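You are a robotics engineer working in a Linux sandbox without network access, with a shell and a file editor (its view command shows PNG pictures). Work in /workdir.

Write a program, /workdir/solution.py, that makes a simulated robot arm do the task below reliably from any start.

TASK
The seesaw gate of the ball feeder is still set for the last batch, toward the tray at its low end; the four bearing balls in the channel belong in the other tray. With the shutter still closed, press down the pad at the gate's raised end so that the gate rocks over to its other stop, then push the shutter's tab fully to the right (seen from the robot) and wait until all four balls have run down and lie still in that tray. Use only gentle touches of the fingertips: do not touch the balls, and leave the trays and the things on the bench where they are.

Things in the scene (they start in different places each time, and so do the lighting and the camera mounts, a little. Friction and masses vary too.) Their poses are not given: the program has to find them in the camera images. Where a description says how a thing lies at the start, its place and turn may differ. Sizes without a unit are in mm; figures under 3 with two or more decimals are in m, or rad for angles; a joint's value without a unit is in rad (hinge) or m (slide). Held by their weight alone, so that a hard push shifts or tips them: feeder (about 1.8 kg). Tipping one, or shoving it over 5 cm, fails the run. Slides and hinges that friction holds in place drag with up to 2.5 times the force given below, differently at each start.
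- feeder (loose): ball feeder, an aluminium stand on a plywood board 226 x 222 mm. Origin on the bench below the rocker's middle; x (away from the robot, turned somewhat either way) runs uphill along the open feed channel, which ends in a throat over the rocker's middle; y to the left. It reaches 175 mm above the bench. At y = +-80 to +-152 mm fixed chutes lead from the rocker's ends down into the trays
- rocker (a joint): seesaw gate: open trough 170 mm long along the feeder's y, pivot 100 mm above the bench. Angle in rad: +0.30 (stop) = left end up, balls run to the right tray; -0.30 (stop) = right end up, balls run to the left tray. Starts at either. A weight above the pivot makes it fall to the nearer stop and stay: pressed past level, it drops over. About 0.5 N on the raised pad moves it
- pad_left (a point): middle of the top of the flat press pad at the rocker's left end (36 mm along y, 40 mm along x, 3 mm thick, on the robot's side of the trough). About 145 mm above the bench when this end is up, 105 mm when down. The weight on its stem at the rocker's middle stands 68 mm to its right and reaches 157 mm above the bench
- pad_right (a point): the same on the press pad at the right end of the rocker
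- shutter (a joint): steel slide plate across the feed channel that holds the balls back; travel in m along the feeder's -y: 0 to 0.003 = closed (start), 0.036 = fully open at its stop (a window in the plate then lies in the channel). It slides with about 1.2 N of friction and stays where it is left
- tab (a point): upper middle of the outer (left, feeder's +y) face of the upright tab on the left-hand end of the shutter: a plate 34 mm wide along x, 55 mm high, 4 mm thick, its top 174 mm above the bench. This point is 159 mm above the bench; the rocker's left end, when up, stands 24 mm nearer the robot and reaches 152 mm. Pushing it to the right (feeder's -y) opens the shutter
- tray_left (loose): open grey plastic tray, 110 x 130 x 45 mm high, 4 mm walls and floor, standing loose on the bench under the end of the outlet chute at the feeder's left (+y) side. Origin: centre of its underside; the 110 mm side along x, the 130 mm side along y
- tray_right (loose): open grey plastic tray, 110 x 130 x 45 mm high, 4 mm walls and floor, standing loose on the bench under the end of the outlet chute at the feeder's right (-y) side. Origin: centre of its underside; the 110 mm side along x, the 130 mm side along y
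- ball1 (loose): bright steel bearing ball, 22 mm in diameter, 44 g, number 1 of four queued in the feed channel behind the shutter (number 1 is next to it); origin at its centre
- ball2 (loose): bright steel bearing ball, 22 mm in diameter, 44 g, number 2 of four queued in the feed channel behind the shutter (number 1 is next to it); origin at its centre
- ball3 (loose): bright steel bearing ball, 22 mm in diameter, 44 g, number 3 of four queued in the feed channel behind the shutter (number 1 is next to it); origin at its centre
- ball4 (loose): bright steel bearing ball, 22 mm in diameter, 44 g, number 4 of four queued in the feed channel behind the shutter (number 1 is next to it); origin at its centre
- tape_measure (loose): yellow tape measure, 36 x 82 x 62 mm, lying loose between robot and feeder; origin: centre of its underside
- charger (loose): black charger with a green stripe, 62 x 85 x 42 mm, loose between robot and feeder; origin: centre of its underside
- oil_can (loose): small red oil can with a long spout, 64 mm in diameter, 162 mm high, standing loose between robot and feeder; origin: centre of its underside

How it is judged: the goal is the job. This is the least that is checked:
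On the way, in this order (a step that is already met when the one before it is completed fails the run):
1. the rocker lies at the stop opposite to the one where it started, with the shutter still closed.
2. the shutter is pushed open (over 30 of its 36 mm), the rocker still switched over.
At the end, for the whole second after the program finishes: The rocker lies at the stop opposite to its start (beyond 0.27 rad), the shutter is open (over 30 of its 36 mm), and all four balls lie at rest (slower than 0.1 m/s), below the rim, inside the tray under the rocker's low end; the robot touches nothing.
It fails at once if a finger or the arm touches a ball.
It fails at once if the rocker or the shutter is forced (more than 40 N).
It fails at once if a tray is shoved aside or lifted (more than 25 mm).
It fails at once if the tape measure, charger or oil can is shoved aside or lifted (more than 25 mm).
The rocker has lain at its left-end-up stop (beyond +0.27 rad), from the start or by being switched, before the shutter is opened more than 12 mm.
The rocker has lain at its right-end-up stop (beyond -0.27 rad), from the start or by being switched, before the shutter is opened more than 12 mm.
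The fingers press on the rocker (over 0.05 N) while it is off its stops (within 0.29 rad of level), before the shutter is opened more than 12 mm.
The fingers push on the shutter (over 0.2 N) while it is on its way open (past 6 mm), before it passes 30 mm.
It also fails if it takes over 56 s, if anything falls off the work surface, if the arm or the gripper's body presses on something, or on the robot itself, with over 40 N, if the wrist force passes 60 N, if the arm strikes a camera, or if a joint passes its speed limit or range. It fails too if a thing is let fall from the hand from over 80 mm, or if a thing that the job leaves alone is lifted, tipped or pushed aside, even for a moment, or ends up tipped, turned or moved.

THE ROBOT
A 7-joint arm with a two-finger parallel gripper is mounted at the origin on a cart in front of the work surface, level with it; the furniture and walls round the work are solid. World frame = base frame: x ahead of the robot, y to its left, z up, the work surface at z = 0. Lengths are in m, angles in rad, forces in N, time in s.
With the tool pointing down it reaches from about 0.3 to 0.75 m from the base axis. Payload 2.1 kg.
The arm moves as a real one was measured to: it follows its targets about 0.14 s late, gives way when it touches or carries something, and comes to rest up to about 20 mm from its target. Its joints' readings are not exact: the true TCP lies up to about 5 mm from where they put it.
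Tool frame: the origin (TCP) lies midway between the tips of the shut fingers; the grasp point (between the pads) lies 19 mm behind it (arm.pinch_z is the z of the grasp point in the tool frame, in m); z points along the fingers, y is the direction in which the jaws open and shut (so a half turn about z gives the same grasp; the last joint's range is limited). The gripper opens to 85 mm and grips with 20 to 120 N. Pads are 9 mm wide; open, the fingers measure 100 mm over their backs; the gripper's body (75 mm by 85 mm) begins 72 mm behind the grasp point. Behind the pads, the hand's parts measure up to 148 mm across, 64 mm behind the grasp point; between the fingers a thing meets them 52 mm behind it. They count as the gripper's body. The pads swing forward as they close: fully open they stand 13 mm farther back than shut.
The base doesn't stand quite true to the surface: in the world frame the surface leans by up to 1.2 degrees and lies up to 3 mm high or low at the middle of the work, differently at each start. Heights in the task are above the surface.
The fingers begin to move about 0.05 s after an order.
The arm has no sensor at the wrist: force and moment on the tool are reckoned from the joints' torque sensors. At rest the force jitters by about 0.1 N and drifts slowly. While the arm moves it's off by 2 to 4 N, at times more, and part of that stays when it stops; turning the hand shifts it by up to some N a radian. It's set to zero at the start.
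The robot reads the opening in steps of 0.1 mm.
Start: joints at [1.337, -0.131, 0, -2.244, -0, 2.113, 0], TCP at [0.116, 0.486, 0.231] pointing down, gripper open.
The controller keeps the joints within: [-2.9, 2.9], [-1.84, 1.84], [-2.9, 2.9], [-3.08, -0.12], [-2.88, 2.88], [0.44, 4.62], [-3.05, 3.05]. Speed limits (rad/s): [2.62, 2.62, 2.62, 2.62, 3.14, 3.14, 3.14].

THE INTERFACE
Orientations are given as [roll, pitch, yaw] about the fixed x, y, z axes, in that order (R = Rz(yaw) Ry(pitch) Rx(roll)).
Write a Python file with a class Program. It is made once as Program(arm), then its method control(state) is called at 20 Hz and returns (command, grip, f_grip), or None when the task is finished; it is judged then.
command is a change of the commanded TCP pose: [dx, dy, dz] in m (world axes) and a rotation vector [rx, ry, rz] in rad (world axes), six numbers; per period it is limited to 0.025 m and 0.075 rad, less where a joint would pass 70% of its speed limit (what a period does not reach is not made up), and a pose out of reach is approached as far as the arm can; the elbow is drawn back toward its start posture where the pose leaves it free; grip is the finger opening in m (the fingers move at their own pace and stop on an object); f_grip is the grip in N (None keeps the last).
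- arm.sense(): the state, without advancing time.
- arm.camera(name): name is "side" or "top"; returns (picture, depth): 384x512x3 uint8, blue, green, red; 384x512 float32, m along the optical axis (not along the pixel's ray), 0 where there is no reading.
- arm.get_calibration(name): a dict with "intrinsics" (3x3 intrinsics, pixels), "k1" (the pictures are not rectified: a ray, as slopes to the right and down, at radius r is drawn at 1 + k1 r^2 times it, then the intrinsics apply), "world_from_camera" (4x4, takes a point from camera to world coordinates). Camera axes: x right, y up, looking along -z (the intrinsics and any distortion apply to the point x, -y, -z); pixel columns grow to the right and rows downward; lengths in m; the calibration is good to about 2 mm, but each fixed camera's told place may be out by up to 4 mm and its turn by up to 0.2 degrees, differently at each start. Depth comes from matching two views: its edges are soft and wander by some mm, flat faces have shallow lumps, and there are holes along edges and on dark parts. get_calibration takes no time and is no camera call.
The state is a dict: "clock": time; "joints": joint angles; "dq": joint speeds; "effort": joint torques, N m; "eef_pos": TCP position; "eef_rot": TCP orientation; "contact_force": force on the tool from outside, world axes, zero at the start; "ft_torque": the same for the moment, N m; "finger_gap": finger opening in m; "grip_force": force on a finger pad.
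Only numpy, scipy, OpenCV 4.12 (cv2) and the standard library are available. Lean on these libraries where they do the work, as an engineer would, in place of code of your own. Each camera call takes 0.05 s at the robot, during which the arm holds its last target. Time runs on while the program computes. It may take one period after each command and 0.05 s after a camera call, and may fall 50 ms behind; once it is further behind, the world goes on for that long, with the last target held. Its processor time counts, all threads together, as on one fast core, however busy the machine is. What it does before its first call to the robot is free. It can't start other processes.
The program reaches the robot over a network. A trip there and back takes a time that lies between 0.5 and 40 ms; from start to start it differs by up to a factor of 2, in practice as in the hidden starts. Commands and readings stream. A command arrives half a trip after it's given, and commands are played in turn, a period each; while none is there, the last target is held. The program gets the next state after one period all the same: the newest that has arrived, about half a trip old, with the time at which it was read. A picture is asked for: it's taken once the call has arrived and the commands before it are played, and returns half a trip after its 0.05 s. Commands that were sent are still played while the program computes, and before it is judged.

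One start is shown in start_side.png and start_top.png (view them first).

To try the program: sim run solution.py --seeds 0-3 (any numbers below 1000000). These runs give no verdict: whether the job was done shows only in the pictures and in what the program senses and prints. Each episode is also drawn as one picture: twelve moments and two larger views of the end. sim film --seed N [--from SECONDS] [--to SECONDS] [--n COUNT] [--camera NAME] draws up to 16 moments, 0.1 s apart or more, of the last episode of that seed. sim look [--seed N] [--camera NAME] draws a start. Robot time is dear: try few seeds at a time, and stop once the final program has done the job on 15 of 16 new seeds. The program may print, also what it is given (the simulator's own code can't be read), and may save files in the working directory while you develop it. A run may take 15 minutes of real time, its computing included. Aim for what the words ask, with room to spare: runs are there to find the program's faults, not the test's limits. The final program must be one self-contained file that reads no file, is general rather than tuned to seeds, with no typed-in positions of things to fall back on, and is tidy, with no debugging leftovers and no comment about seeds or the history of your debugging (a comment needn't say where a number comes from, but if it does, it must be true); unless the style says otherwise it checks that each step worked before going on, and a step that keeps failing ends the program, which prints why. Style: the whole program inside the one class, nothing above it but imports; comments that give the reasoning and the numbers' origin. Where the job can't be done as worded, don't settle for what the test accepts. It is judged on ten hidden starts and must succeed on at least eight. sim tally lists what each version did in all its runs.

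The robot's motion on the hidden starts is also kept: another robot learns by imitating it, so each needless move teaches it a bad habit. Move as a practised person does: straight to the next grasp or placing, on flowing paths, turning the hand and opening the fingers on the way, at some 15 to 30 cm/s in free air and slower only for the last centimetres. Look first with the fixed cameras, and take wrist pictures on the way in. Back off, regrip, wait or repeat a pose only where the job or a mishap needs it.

View /workdir/start_side.png

View /workdir/start_top.png

```bash
cd /workdir; ls -la; sim --help; sim run --help; sim look --help; sim film --help; nproc; python3 -c "import matplotlib; print(1)"
```

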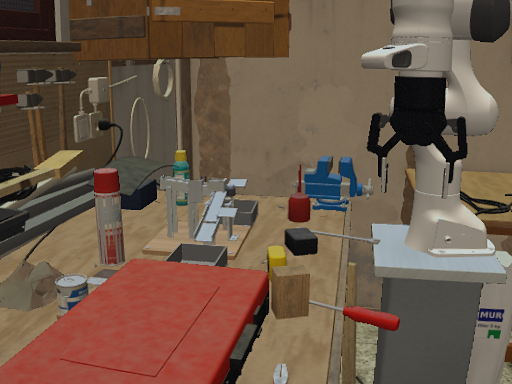

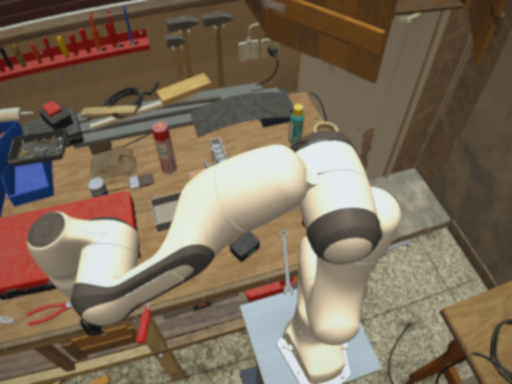

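```text
total 524
drwxr-xr-x  3 agent agent   4096 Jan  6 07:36 .
drwxr-xr-x 23 root  root    4096 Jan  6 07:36 ..
drwxr-xr-x  2 agent agent   4096 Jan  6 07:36 pics
-rw-r--r--  1 agent agent 271033 Jan  1  1970 start_side.png
-rw-r--r--  1 agent agent 248914 Jan  1  1970 start_top.png
usage: sim [-h] {run,look,film,tally} ...

positional arguments:
  {run,look,film,tally}

options:
  -h, --help            show this help message and exit
usage: sim run [-h] [--seeds SEEDS] [--film] program

positional arguments:
  program

options:
  -h, --help     show this help message and exit
  --seeds SEEDS
  --film
usage: sim look [-h] [--seed SEED] [--camera CAMERA]

options:
  -h, --help       show this help message and exit
  --seed SEED
  --camera CAMERA
usage: sim film [-h] [--seed SEED] [--from START] [--to STOP] [--n N]
                [--camera CAMERA]

options:
  -h, --help       show this help message and exit
  --seed SEED
  --from START
  --to STOP
  --n N
  --camera CAMERA
4
Traceback (most recent call last):
  File "<string>", line 1, in <module>
    import matplotlib; print(1)
    ^^^^^^^^^^^^^^^^^
ModuleNotFoundError: No module named 'matplotlib'
```

```bash
cd /workdir; mkdir -p d; cat > cap.py <<'E'
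import numpy as np, pickle, time, os
class Program:
    def __init__(s, arm):
        s.arm=arm
        d={'state':arm.sense(),'pinch':arm.pinch_z}
        for c in ('side','top'):
            d[c]=[arm.camera(c) for i in range(3)]; d[c+'_cal']=arm.get_calibration(c)
        n=len([f for f in os.listdir('d') if f.startswith('cap')])
        print(n, d['state'], d['side_cal'], d['top_cal'], [a for a in dir(arm) if a[0]!='_'])
        pickle.dump(d,open('d/cap%d_%d.pkl'%(n,os.getpid()),'wb'))
    def control(s,st): return None
E
sim run cap.py --seeds 0-5; ls d pics
```

```text
seed 0: ran (1.8 s)
  peaks (forces smoothed over 0.04 s; joint_speed as a share of its limit): {'wrist_N': 0.03, 'joint_speed': 0.0}
  printed:
    2 {'clock': 0.0, 'joints': array([ 1.33697927e+00, -1.31500728e-01,  3.96899888e-05, -2.24481653e+00,
           -3.14111199e-07,  2.11242553e+00,  3.89745744e-05]), 'dq': array([-1.66719895e-03, -5.37439525e-04, -1.38833000e-03,  4.50785227e-05,
            7.64353200e-04,  2.03675447e-03,  9.12101434e-05]), 'effort': array([ -0.08616512, -26.76258486,  -0.21186568,  23.2047591 ,
             0.67436434,   2.42201963,  -0.06485749]), 'eef_pos': array([0.11572188, 0.48595485, 0.23098154]), 'eef_rot': array([3.14158715e+00, 8.90275517e-04, 1.33697980e+00]), 'contact_force': array([0., 0., 0.]), 'ft_torque': array([-0.00271866, -0.00175853, -0.00408929]), 'grip_force': 0.0, 'finger_gap': 0.085432} {'intrinsics': array([[519.03001739,   0.        , 248.00908502],
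           [  0.        , 519.03001739, 190.75577081],
           [  0.        ,   0.        ,   1.        ]]), 'k1': -0.17548657765112033, 'world_from_camera': array([[-0.9803886 ,  0.03238923, -0.19439424,  0.21016287],
           [-0.19636862, -0.24393663,  0.94970221,  1.26447264],
           [-0.01665975,  0.96925015,  0.24551292,  0.44744644],
           [ 0.        ,  0.        ,  0.        ,  1.        ]])} {'intrinsics': array([[410.64451475,   0.        , 254.74068633],
           [  0.        , 410.64451475, 188.78173766],
           [  0.        ,   0.        ,   1.        ]]), 'k1': -0.131789180295709, 'world_from_camera': array([[-0.29502933,  0.74924933, -0.59294446, -0.29236647],
           [-0.95546725, -0.23545209,  0.17788941,  0.25612342],
           [-0.00632649,  0.6190216 ,  0.78534848,  1.15203469],
           [ 0.        ,  0.        ,  0.        ,  1.        ]])} ['Unreachable', 'camera', 'get_calibration', 'pinch_z', 'sense']
seed 1: ran (1.77 s)
  peaks (forces smoothed over 0.04 s; joint_speed as a share of its limit): {'wrist_N': 0.03, 'joint_speed': 0.0}
  printed:
    1 {'clock': 0.0, 'joints': array([ 1.33700440e+00, -1.31480510e-01,  4.58013556e-06, -2.24484635e+00,
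            6.80356824e-06,  2.11248692e+00, -1.05305173e-05]), 'dq': array([-0.00131781, -0.00013367,  0.00175355,  0.00111043,  0.00087045,
            0.00119319,  0.0008658 ]), 'effort': array([ -0.43881546, -26.33134788,  -0.6068492 ,  23.33542207,
             0.68047983,   2.4578296 ,  -0.0654289 ]), 'eef_pos': array([0.1157255 , 0.48595765, 0.23096314]), 'eef_rot': array([-3.14158742e+00,  8.78914689e-04,  1.33701596e+00]), 'contact_force': array([0., 0., 0.]), 'ft_torque': array([ 0.00403536, -0.00923271,  0.00273159]), 'grip_force': 0.0, 'finger_gap': 0.085432} {'intrinsics': array([[519.03001739,   0.        , 248.00908502],
           [  0.        , 519.03001739, 190.75577081],
           [  0.        ,   0.        ,   1.        ]]), 'k1': -0.17548657765112033, 'world_from_camera': array([[-0.98353816,  0.05457688, -0.17226155,  0.23507648],
           [-0.18051309, -0.25334094,  0.95038592,  1.27507378],
           [ 0.00822819,  0.96583629,  0.25902232,  0.45619847],
           [ 0.        ,  0.        ,  0.        ,  1.        ]])} {'intrinsics': array([[410.64451475,   0.        , 254.74068633],
           [  0.        , 410.64451475, 188.78173766],
           [  0.        ,   0.        ,   1.        ]]), 'k1': -0.131789180295709, 'world_from_camera': array([[-0.33683718,  0.75534452, -0.56213465, -0.27148011],
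           [-0.94153919, -0.27444983,  0.19540022,  0.25874275],
           [-0.00668327,  0.59508987,  0.80363137,  1.15554274],
           [ 0.        ,  0.        ,  0.        ,  1.        ]])} ['Unreachable', 'camera', 'get_calibration', 'pinch_z', 'sense']
seed 2: ran (1.82 s)
  peaks (forces smoothed over 0.04 s; joint_speed as a share of its limit): {'wrist_N': 0.03, 'joint_speed': 0.0}
  printed:
    0 {'clock': 0.0, 'joints': array([ 1.33703798e+00, -1.31477362e-01,  2.07818730e-05, -2.24481801e+00,
           -2.05287538e-05,  2.11251153e+00,  6.12836727e-06]), 'dq': array([ 0.00091826,  0.00090218,  0.000869  , -0.00079819,  0.00066744,
            0.00038745,  0.00033817]), 'effort': array([-9.56806676e-04, -2.68570579e+01, -1.23019518e-01,  2.31754661e+01,
            6.76452648e-01,  2.41487515e+00, -7.25252005e-02]), 'eef_pos': array([0.1157116 , 0.48598059, 0.23097673]), 'eef_rot': array([3.14157234e+00, 8.29120712e-04, 1.33706303e+00]), 'contact_force': array([0., 0., 0.]), 'ft_torque': array([ 0.00101629,  0.00530205, -0.0028877 ]), 'grip_force': 0.0, 'finger_gap': 0.085432} {'intrinsics': array([[519.03001739,   0.        , 248.00908502],
           [  0.        , 519.03001739, 190.75577081],
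           [  0.        ,   0.        ,   1.        ]]), 'k1': -0.17548657765112033, 'world_from_camera': array([[-0.98001228,  0.02347064, -0.1975476 ,  0.23046114],
           [-0.19679098, -0.25983861,  0.94538733,  1.26196072],
           [-0.02914165,  0.96536678,  0.25926384,  0.46432929],
           [ 0.        ,  0.        ,  0.        ,  1.        ]])} {'intrinsics': array([[410.64451475,   0.        , 254.74068633],
           [  0.        , 410.64451475, 188.78173766],
           [  0.        ,   0.        ,   1.        ]]), 'k1': -0.131789180295709, 'world_from_camera': array([[-0.31790421,  0.74500736, -0.58643068, -0.31011215],
           [-0.94753873, -0.27135372,  0.16893051,  0.23468327],
           [-0.03327567,  0.6093695 ,  0.79218782,  1.16989117],
           [ 0.        ,  0.        ,  0.        ,  1.        ]])} ['Unreachable', 'camera', 'get_calibration', 'pinch_z', 'sense']
seed 3: ran (1.77 s)
  peaks (forces smoothed over 0.04 s; joint_speed as a share of its limit): {'wrist_N': 0.04, 'joint_speed': 0.0}
  printed:
    3 {'clock': 0.0, 'joints': array([ 1.33701370e+00, -1.31481182e-01, -5.59440620e-05, -2.24482104e+00,
            4.05211991e-05,  2.11247835e+00,  1.41033441e-05]), 'dq': array([ 2.04882345e-04,  7.95764207e-04, -4.31409503e-04, -1.01888025e-03,
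            7.09106007e-05, -1.10609407e-03, -1.23448091e-04]), 'effort': array([  0.47900953, -26.74017706,   0.41117195,  23.19970844,
             0.68706866,   2.42748812,  -0.0648504 ]), 'eef_pos': array([0.11574437, 0.48596168, 0.23097434]), 'eef_rot': array([-3.14155063e+00,  8.61502396e-04,  1.33692325e+00]), 'contact_force': array([0., 0., 0.]), 'ft_torque': array([-0.0026857 , -0.00373361, -0.00570934]), 'grip_force': 0.0, 'finger_gap': 0.085432} {'intrinsics': array([[519.03001739,   0.        , 248.00908502],
           [  0.        , 519.03001739, 190.75577081],
           [  0.        ,   0.        ,   1.        ]]), 'k1': -0.17548657765112033, 'world_from_camera': array([[-0.97562451,  0.06235399, -0.21040152,  0.20086032],
           [-0.21934215, -0.24750206,  0.94373288,  1.26238543],
           [ 0.0067707 ,  0.96687885,  0.25514594,  0.44416876],
           [ 0.        ,  0.        ,  0.        ,  1.        ]])} {'intrinsics': array([[410.64451475,   0.        , 254.74068633],
           [  0.        , 410.64451475, 188.78173766],
           [  0.        ,   0.        ,   1.        ]]), 'k1': -0.131789180295709, 'world_from_camera': array([[-0.30239534,  0.74376851, -0.59612537, -0.31348296],
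           [-0.95303449, -0.246947  ,  0.17533523,  0.24370366],
           [-0.01680255,  0.6211486 ,  0.78351266,  1.14885687],
           [ 0.        ,  0.        ,  0.        ,  1.        ]])} ['Unreachable', 'camera', 'get_calibration', 'pinch_z', 'sense']
seed 4: ran (1.84 s)
  peaks (forces smoothed over 0.04 s; joint_speed as a share of its limit): {'wrist_N': 0.03, 'joint_speed': 0.0}
  printed:
    5 {'clock': 0.0, 'joints': array([ 1.33701027e+00, -1.31479872e-01,  1.37606071e-05, -2.24480695e+00,
            1.19975418e-05,  2.11247134e+00, -4.02228794e-05]), 'dq': array([-5.06467488e-04, -4.93059584e-04, -8.16316030e-04,  3.24999844e-04,
            4.74384507e-04, -6.37950710e-04, -9.18020345e-05]), 'effort': array([ -0.29933233, -26.31182582,  -0.46225214,  23.33971693,
             0.6758611 ,   2.46784397,  -0.07504146]), 'eef_pos': array([0.11572007, 0.48597135, 0.23097954]), 'eef_rot': array([-3.14158415e+00,  8.55733448e-04,  1.33705795e+00]), 'contact_force': array([0., 0., 0.]), 'ft_torque': array([ 0.01060463, -0.00761669,  0.01138816]), 'grip_force': 0.0, 'finger_gap': 0.085432} {'intrinsics': array([[519.03001739,   0.        , 248.00908502],
           [  0.        , 519.03001739, 190.75577081],
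           [  0.        ,   0.        ,   1.        ]]), 'k1': -0.17548657765112033, 'world_from_camera': array([[-0.97616397,  0.08773982, -0.1985085 ,  0.2229637 ],
           [-0.21360248, -0.22638081,  0.95032926,  1.2781559 ],
           [ 0.03844321,  0.9700791 ,  0.23972624,  0.45624057],
           [ 0.        ,  0.        ,  0.        ,  1.        ]])} {'intrinsics': array([[410.64451475,   0.        , 254.74068633],
           [  0.        , 410.64451475, 188.78173766],
           [  0.        ,   0.        ,   1.        ]]), 'k1': -0.131789180295709, 'world_from_camera': array([[-0.32984696,  0.74169434, -0.58402953, -0.27557458],
           [-0.94397288, -0.26619581,  0.19507689,  0.26101615],
           [-0.01077878,  0.61565356,  0.78794322,  1.15180228],
           [ 0.        ,  0.        ,  0.        ,  1.        ]])} ['Unreachable', 'camera', 'get_calibration', 'pinch_z', 'sense']
seed 5: ran (1.84 s)
  peaks (forces smoothed over 0.04 s; joint_speed as a share of its limit): {'wrist_N': 0.02, 'joint_speed': 0.0}
  printed:
    4 {'clock': 0.0, 'joints': array([ 1.33701575e+00, -1.31503422e-01,  7.12018865e-06, -2.24485836e+00,
            1.68363720e-05,  2.11244484e+00, -4.77304343e-05]), 'dq': array([-0.00089508, -0.0009743 ,  0.00067037,  0.00031203,  0.00086416,
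           -0.00193042, -0.00099923]), 'effort': array([ -0.11398445, -26.92599036,  -0.24762164,  23.14590495,
             0.66836481,   2.40806272,  -0.06156847]), 'eef_pos': array([0.11571318, 0.48594481, 0.23096537]), 'eef_rot': array([-3.14157913e+00,  9.10094065e-04,  1.33706186e+00]), 'contact_force': array([0., 0., 0.]), 'ft_torque': array([-0.00089621,  0.00239888,  0.00384543]), 'grip_force': 0.0, 'finger_gap': 0.085432} {'intrinsics': array([[519.03001739,   0.        , 248.00908502],
           [  0.        , 519.03001739, 190.75577081],
           [  0.        ,   0.        ,   1.        ]]), 'k1': -0.17548657765112033, 'world_from_camera': array([[-0.98380398,  0.02606144, -0.17734299,  0.24076536],
           [-0.17780262, -0.26726198,  0.94707828,  1.25771417],
           [-0.02271482,  0.96327142,  0.26756719,  0.45814128],
           [ 0.        ,  0.        ,  0.        ,  1.        ]])} {'intrinsics': array([[410.64451475,   0.        , 254.74068633],
           [  0.        , 410.64451475, 188.78173766],
           [  0.        ,   0.        ,   1.        ]]), 'k1': -0.131789180295709, 'world_from_camera': array([[-0.31147035,  0.74025186, -0.59583001, -0.31584021],
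           [-0.9498857 , -0.26004161,  0.17348059,  0.23673878],
           [-0.02652126,  0.62000447,  0.78414991,  1.17510741],
           [ 0.        ,  0.        ,  0.        ,  1.        ]])} ['Unreachable', 'camera', 'get_calibration', 'pinch_z', 'sense']
6 run
d:
cap0_880.pkl
cap1_879.pkl
cap2_877.pkl
cap3_882.pkl
cap4_917.pkl
cap5_915.pkl

pics:
```

```bash
cd /workdir; cat > v.py <<'E'
import numpy as np, pickle, cv2, glob
fs=sorted(glob.glob('d/cap*'))
a=[];b=[]
for f in fs:
    d=pickle.load(open(f,'rb'))
    im,z=d['side'][0]
    a.append(cv2.resize(im[150:290,120:310],None,fx=3.5,fy=3.5,interpolation=cv2.INTER_CUBIC))
    zz=z[150:290,120:310]
    c=cv2.applyColorMap(np.clip((zz-1.0)/0.6*255,0,255).astype('u1'),cv2.COLORMAP_TURBO);c[zz==0]=0
    b.append(cv2.resize(c,None,fx=3.5,fy=3.5,interpolation=cv2.INTER_NEAREST))
    print(np.std(d['side'][0][1][230:250,130:145]-d['side'][1][1][230:250,130:145]))
cv2.imwrite('a.png',np.vstack([np.hstack(a[:3]),np.hstack(a[3:])]))
cv2.imwrite('b.png',np.vstack([np.hstack(b[:3]),np.hstack(b[3:])]))
E
python3 v.py; ls run pics 6; sim look --seed 1
```

View /workdir/a.png

View /workdir/b.png

```text
0.27851745
0.10498138
0.13534231
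0.19692507
0.12836526
0.19178991
pics:
picture: /workdir/pics/look_1.png
ls: cannot access 'run': No such file or directory
ls: cannot access '6': No such file or directory
```

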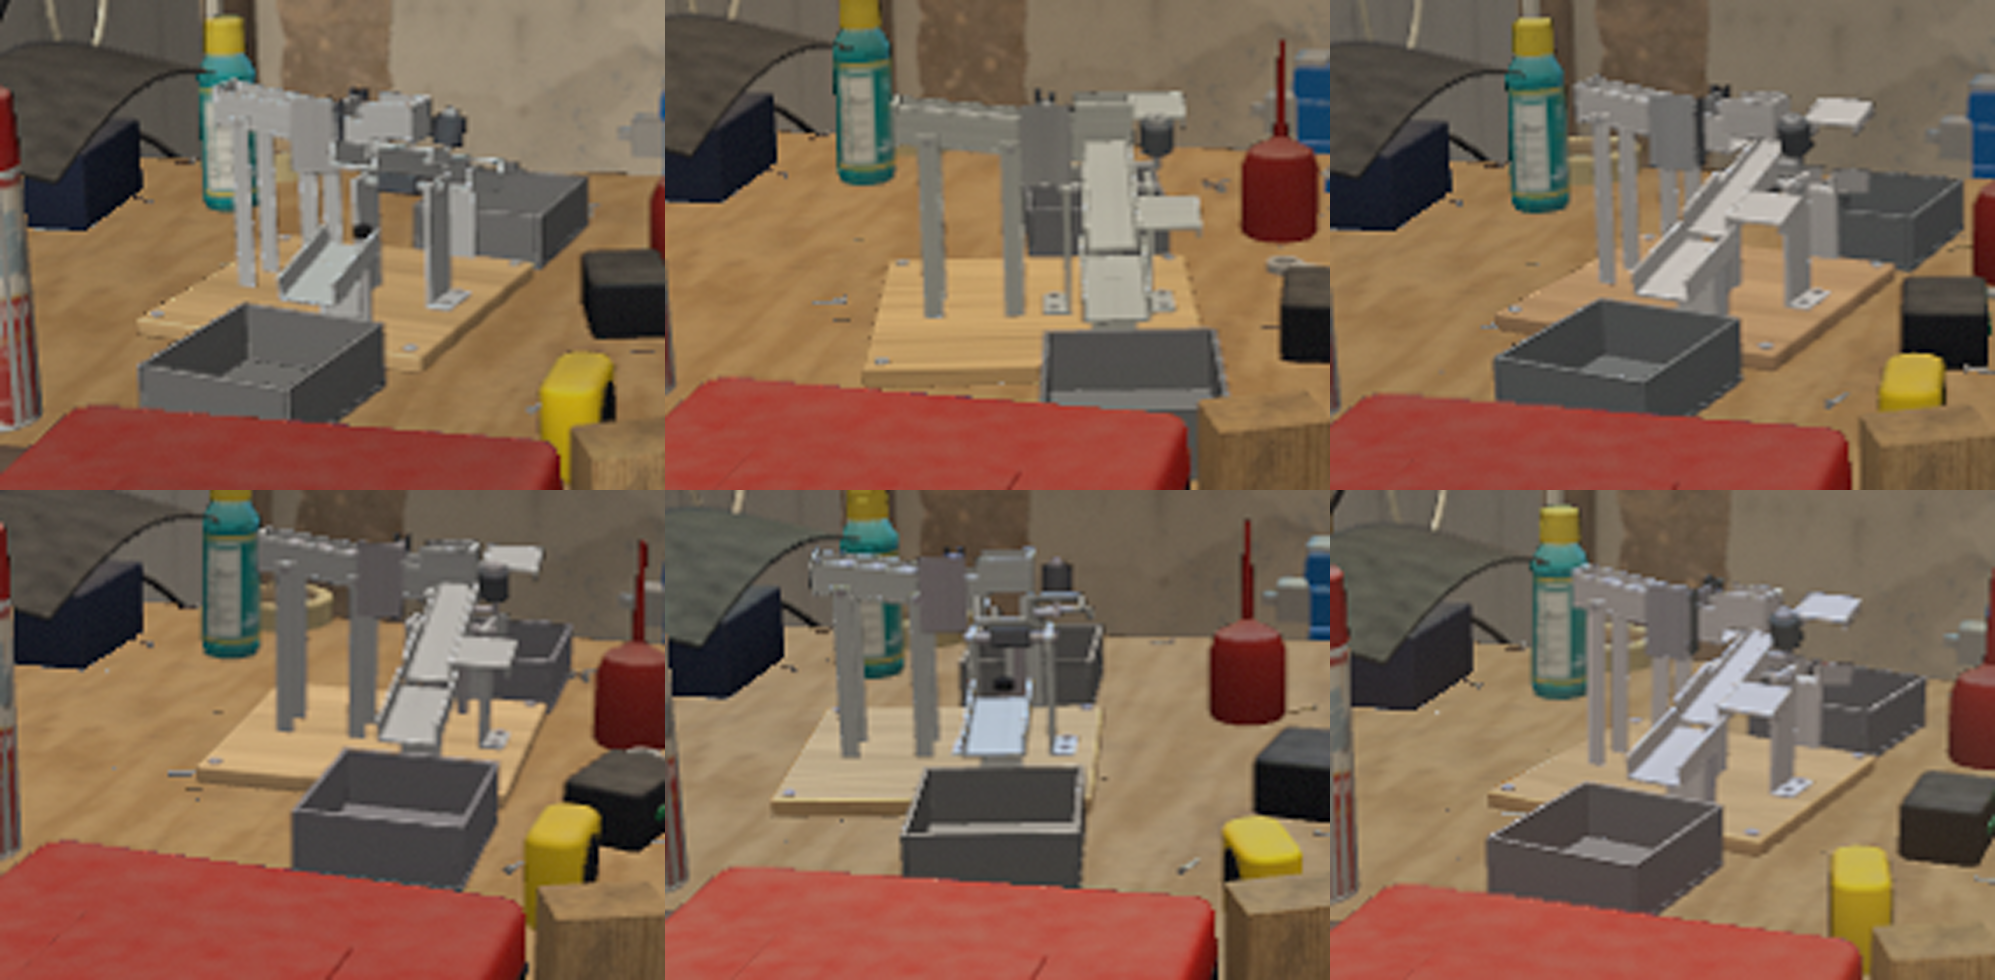

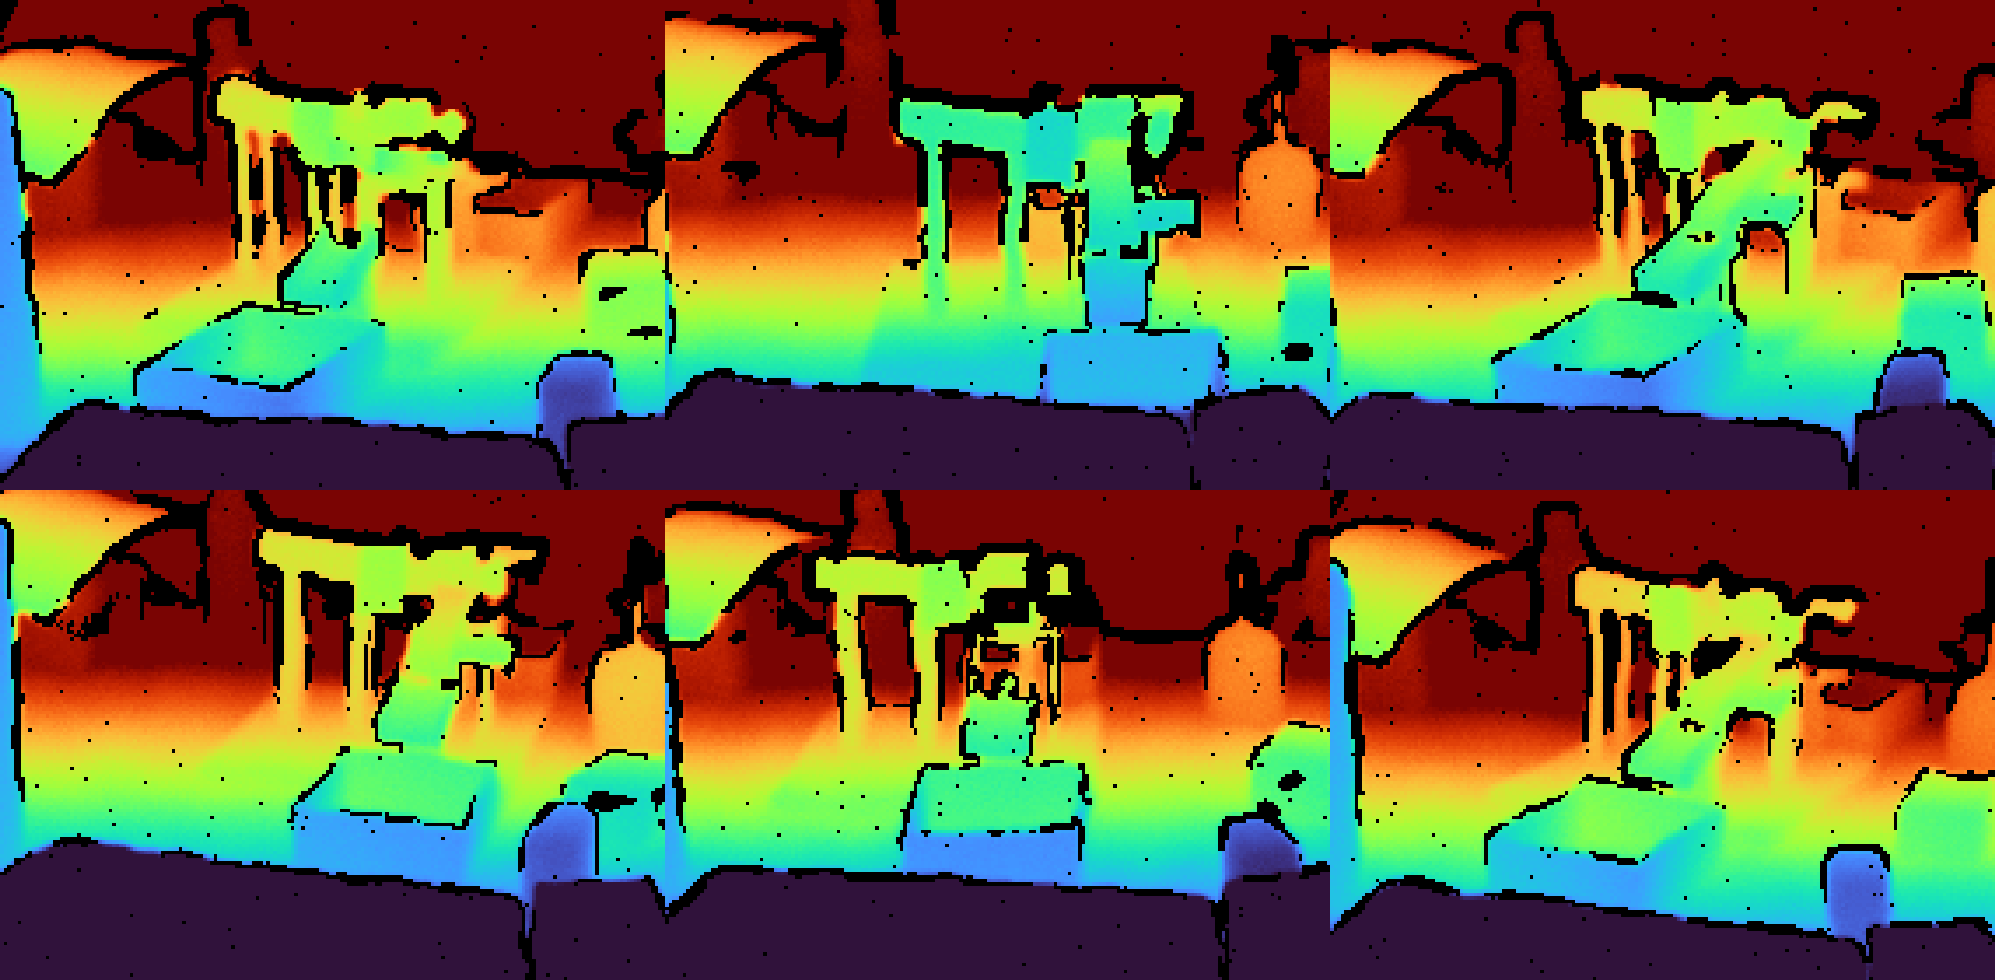

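```bash
cd /workdir; cat > u.py <<'E'
import numpy as np, pickle, cv2, glob
def cloud(z,cal):
    K=cal['intrinsics'];h,w=z.shape
    uv=np.stack(np.meshgrid(np.arange(w),np.arange(h)),-1).reshape(-1,1,2).astype('f4')
    r=cv2.undistortPointsIter(uv,K,np.array([cal['k1'],0,0,0.]),None,None,(3,20,1e-6)).reshape(h,w,2)
    p=np.dstack([r[...,0]*z,-r[...,1]*z,-z]);T=cal['world_from_camera']
    return p@T[:3,:3].T+T[:3,3]
def med(fr):
    z=np.stack([f[1] for f in fr]);n=(z>0).sum(0)
    return np.where(n>=2,z.sum(0)/np.maximum(n,1),0)
def plot(P,C,ax,lo,hi,s,order,grid=0.05):
    W=int((hi[0]-lo[0])*s);H=int((hi[1]-lo[1])*s)
    im=np.full((H,W,3),30,'u1')
    for g in np.arange(np.ceil(lo[0]/grid)*grid,hi[0],grid):
        x=int((g-lo[0])*s);cv2.line(im,(x,0),(x,H),(70,70,70));cv2.putText(im,'%d'%round(g*1000),(x,12),0,.4,(255,255,255))
    for g in np.arange(np.ceil(lo[1]/grid)*grid,hi[1],grid):
        y=int((hi[1]-g)*s);cv2.line(im,(0,y),(W,y),(70,70,70));cv2.putText(im,'%d'%round(g*1000),(0,y),0,.4,(255,255,255))
    for i in np.argsort(order):
        cv2.circle(im,(int((P[i,ax[0]]-lo[0])*s),int((hi[1]-P[i,ax[1]])*s)),1,tuple(int(c) for c in C[i]),-1)
    return im
def turbo(v,lo,hi): return cv2.applyColorMap(np.clip((v-lo)/(hi-lo)*255,0,255).astype('u1').reshape(-1,1),cv2.COLORMAP_TURBO).reshape(-1,3)
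E
cat > v.py <<'E'
from u import *
fs=sorted(glob.glob('d/cap*'))
a=[];b=[]
for f in fs:
    d=pickle.load(open(f,'rb'))
    a.append(cv2.resize(d['top'][0][0][110:270,130:340],None,fx=3,fy=3,interpolation=cv2.INTER_CUBIC))
    z=med(d['side']);P=cloud(z,d['side_cal'])[z>0]
    P=P[(P[:,2]<.3)&(P[:,2]>-.03)&(abs(P[:,0]-.55)<.35)&(abs(P[:,1])<.45)]
    b.append(plot(P,turbo(P[:,2],-.01,.2),(0,1),(.2,-.45),(.9,.45),900,P[:,2],.1))
cv2.imwrite('a.png',np.vstack([np.hstack(a[:3]),np.hstack(a[3:])]))
cv2.imwrite('b.png',np.vstack([np.hstack(b[:3]),np.hstack(b[3:])]))
E
python3 v.py
```

View /workdir/a.png

View /workdir/b.png

View /workdir/pics/look_1.png

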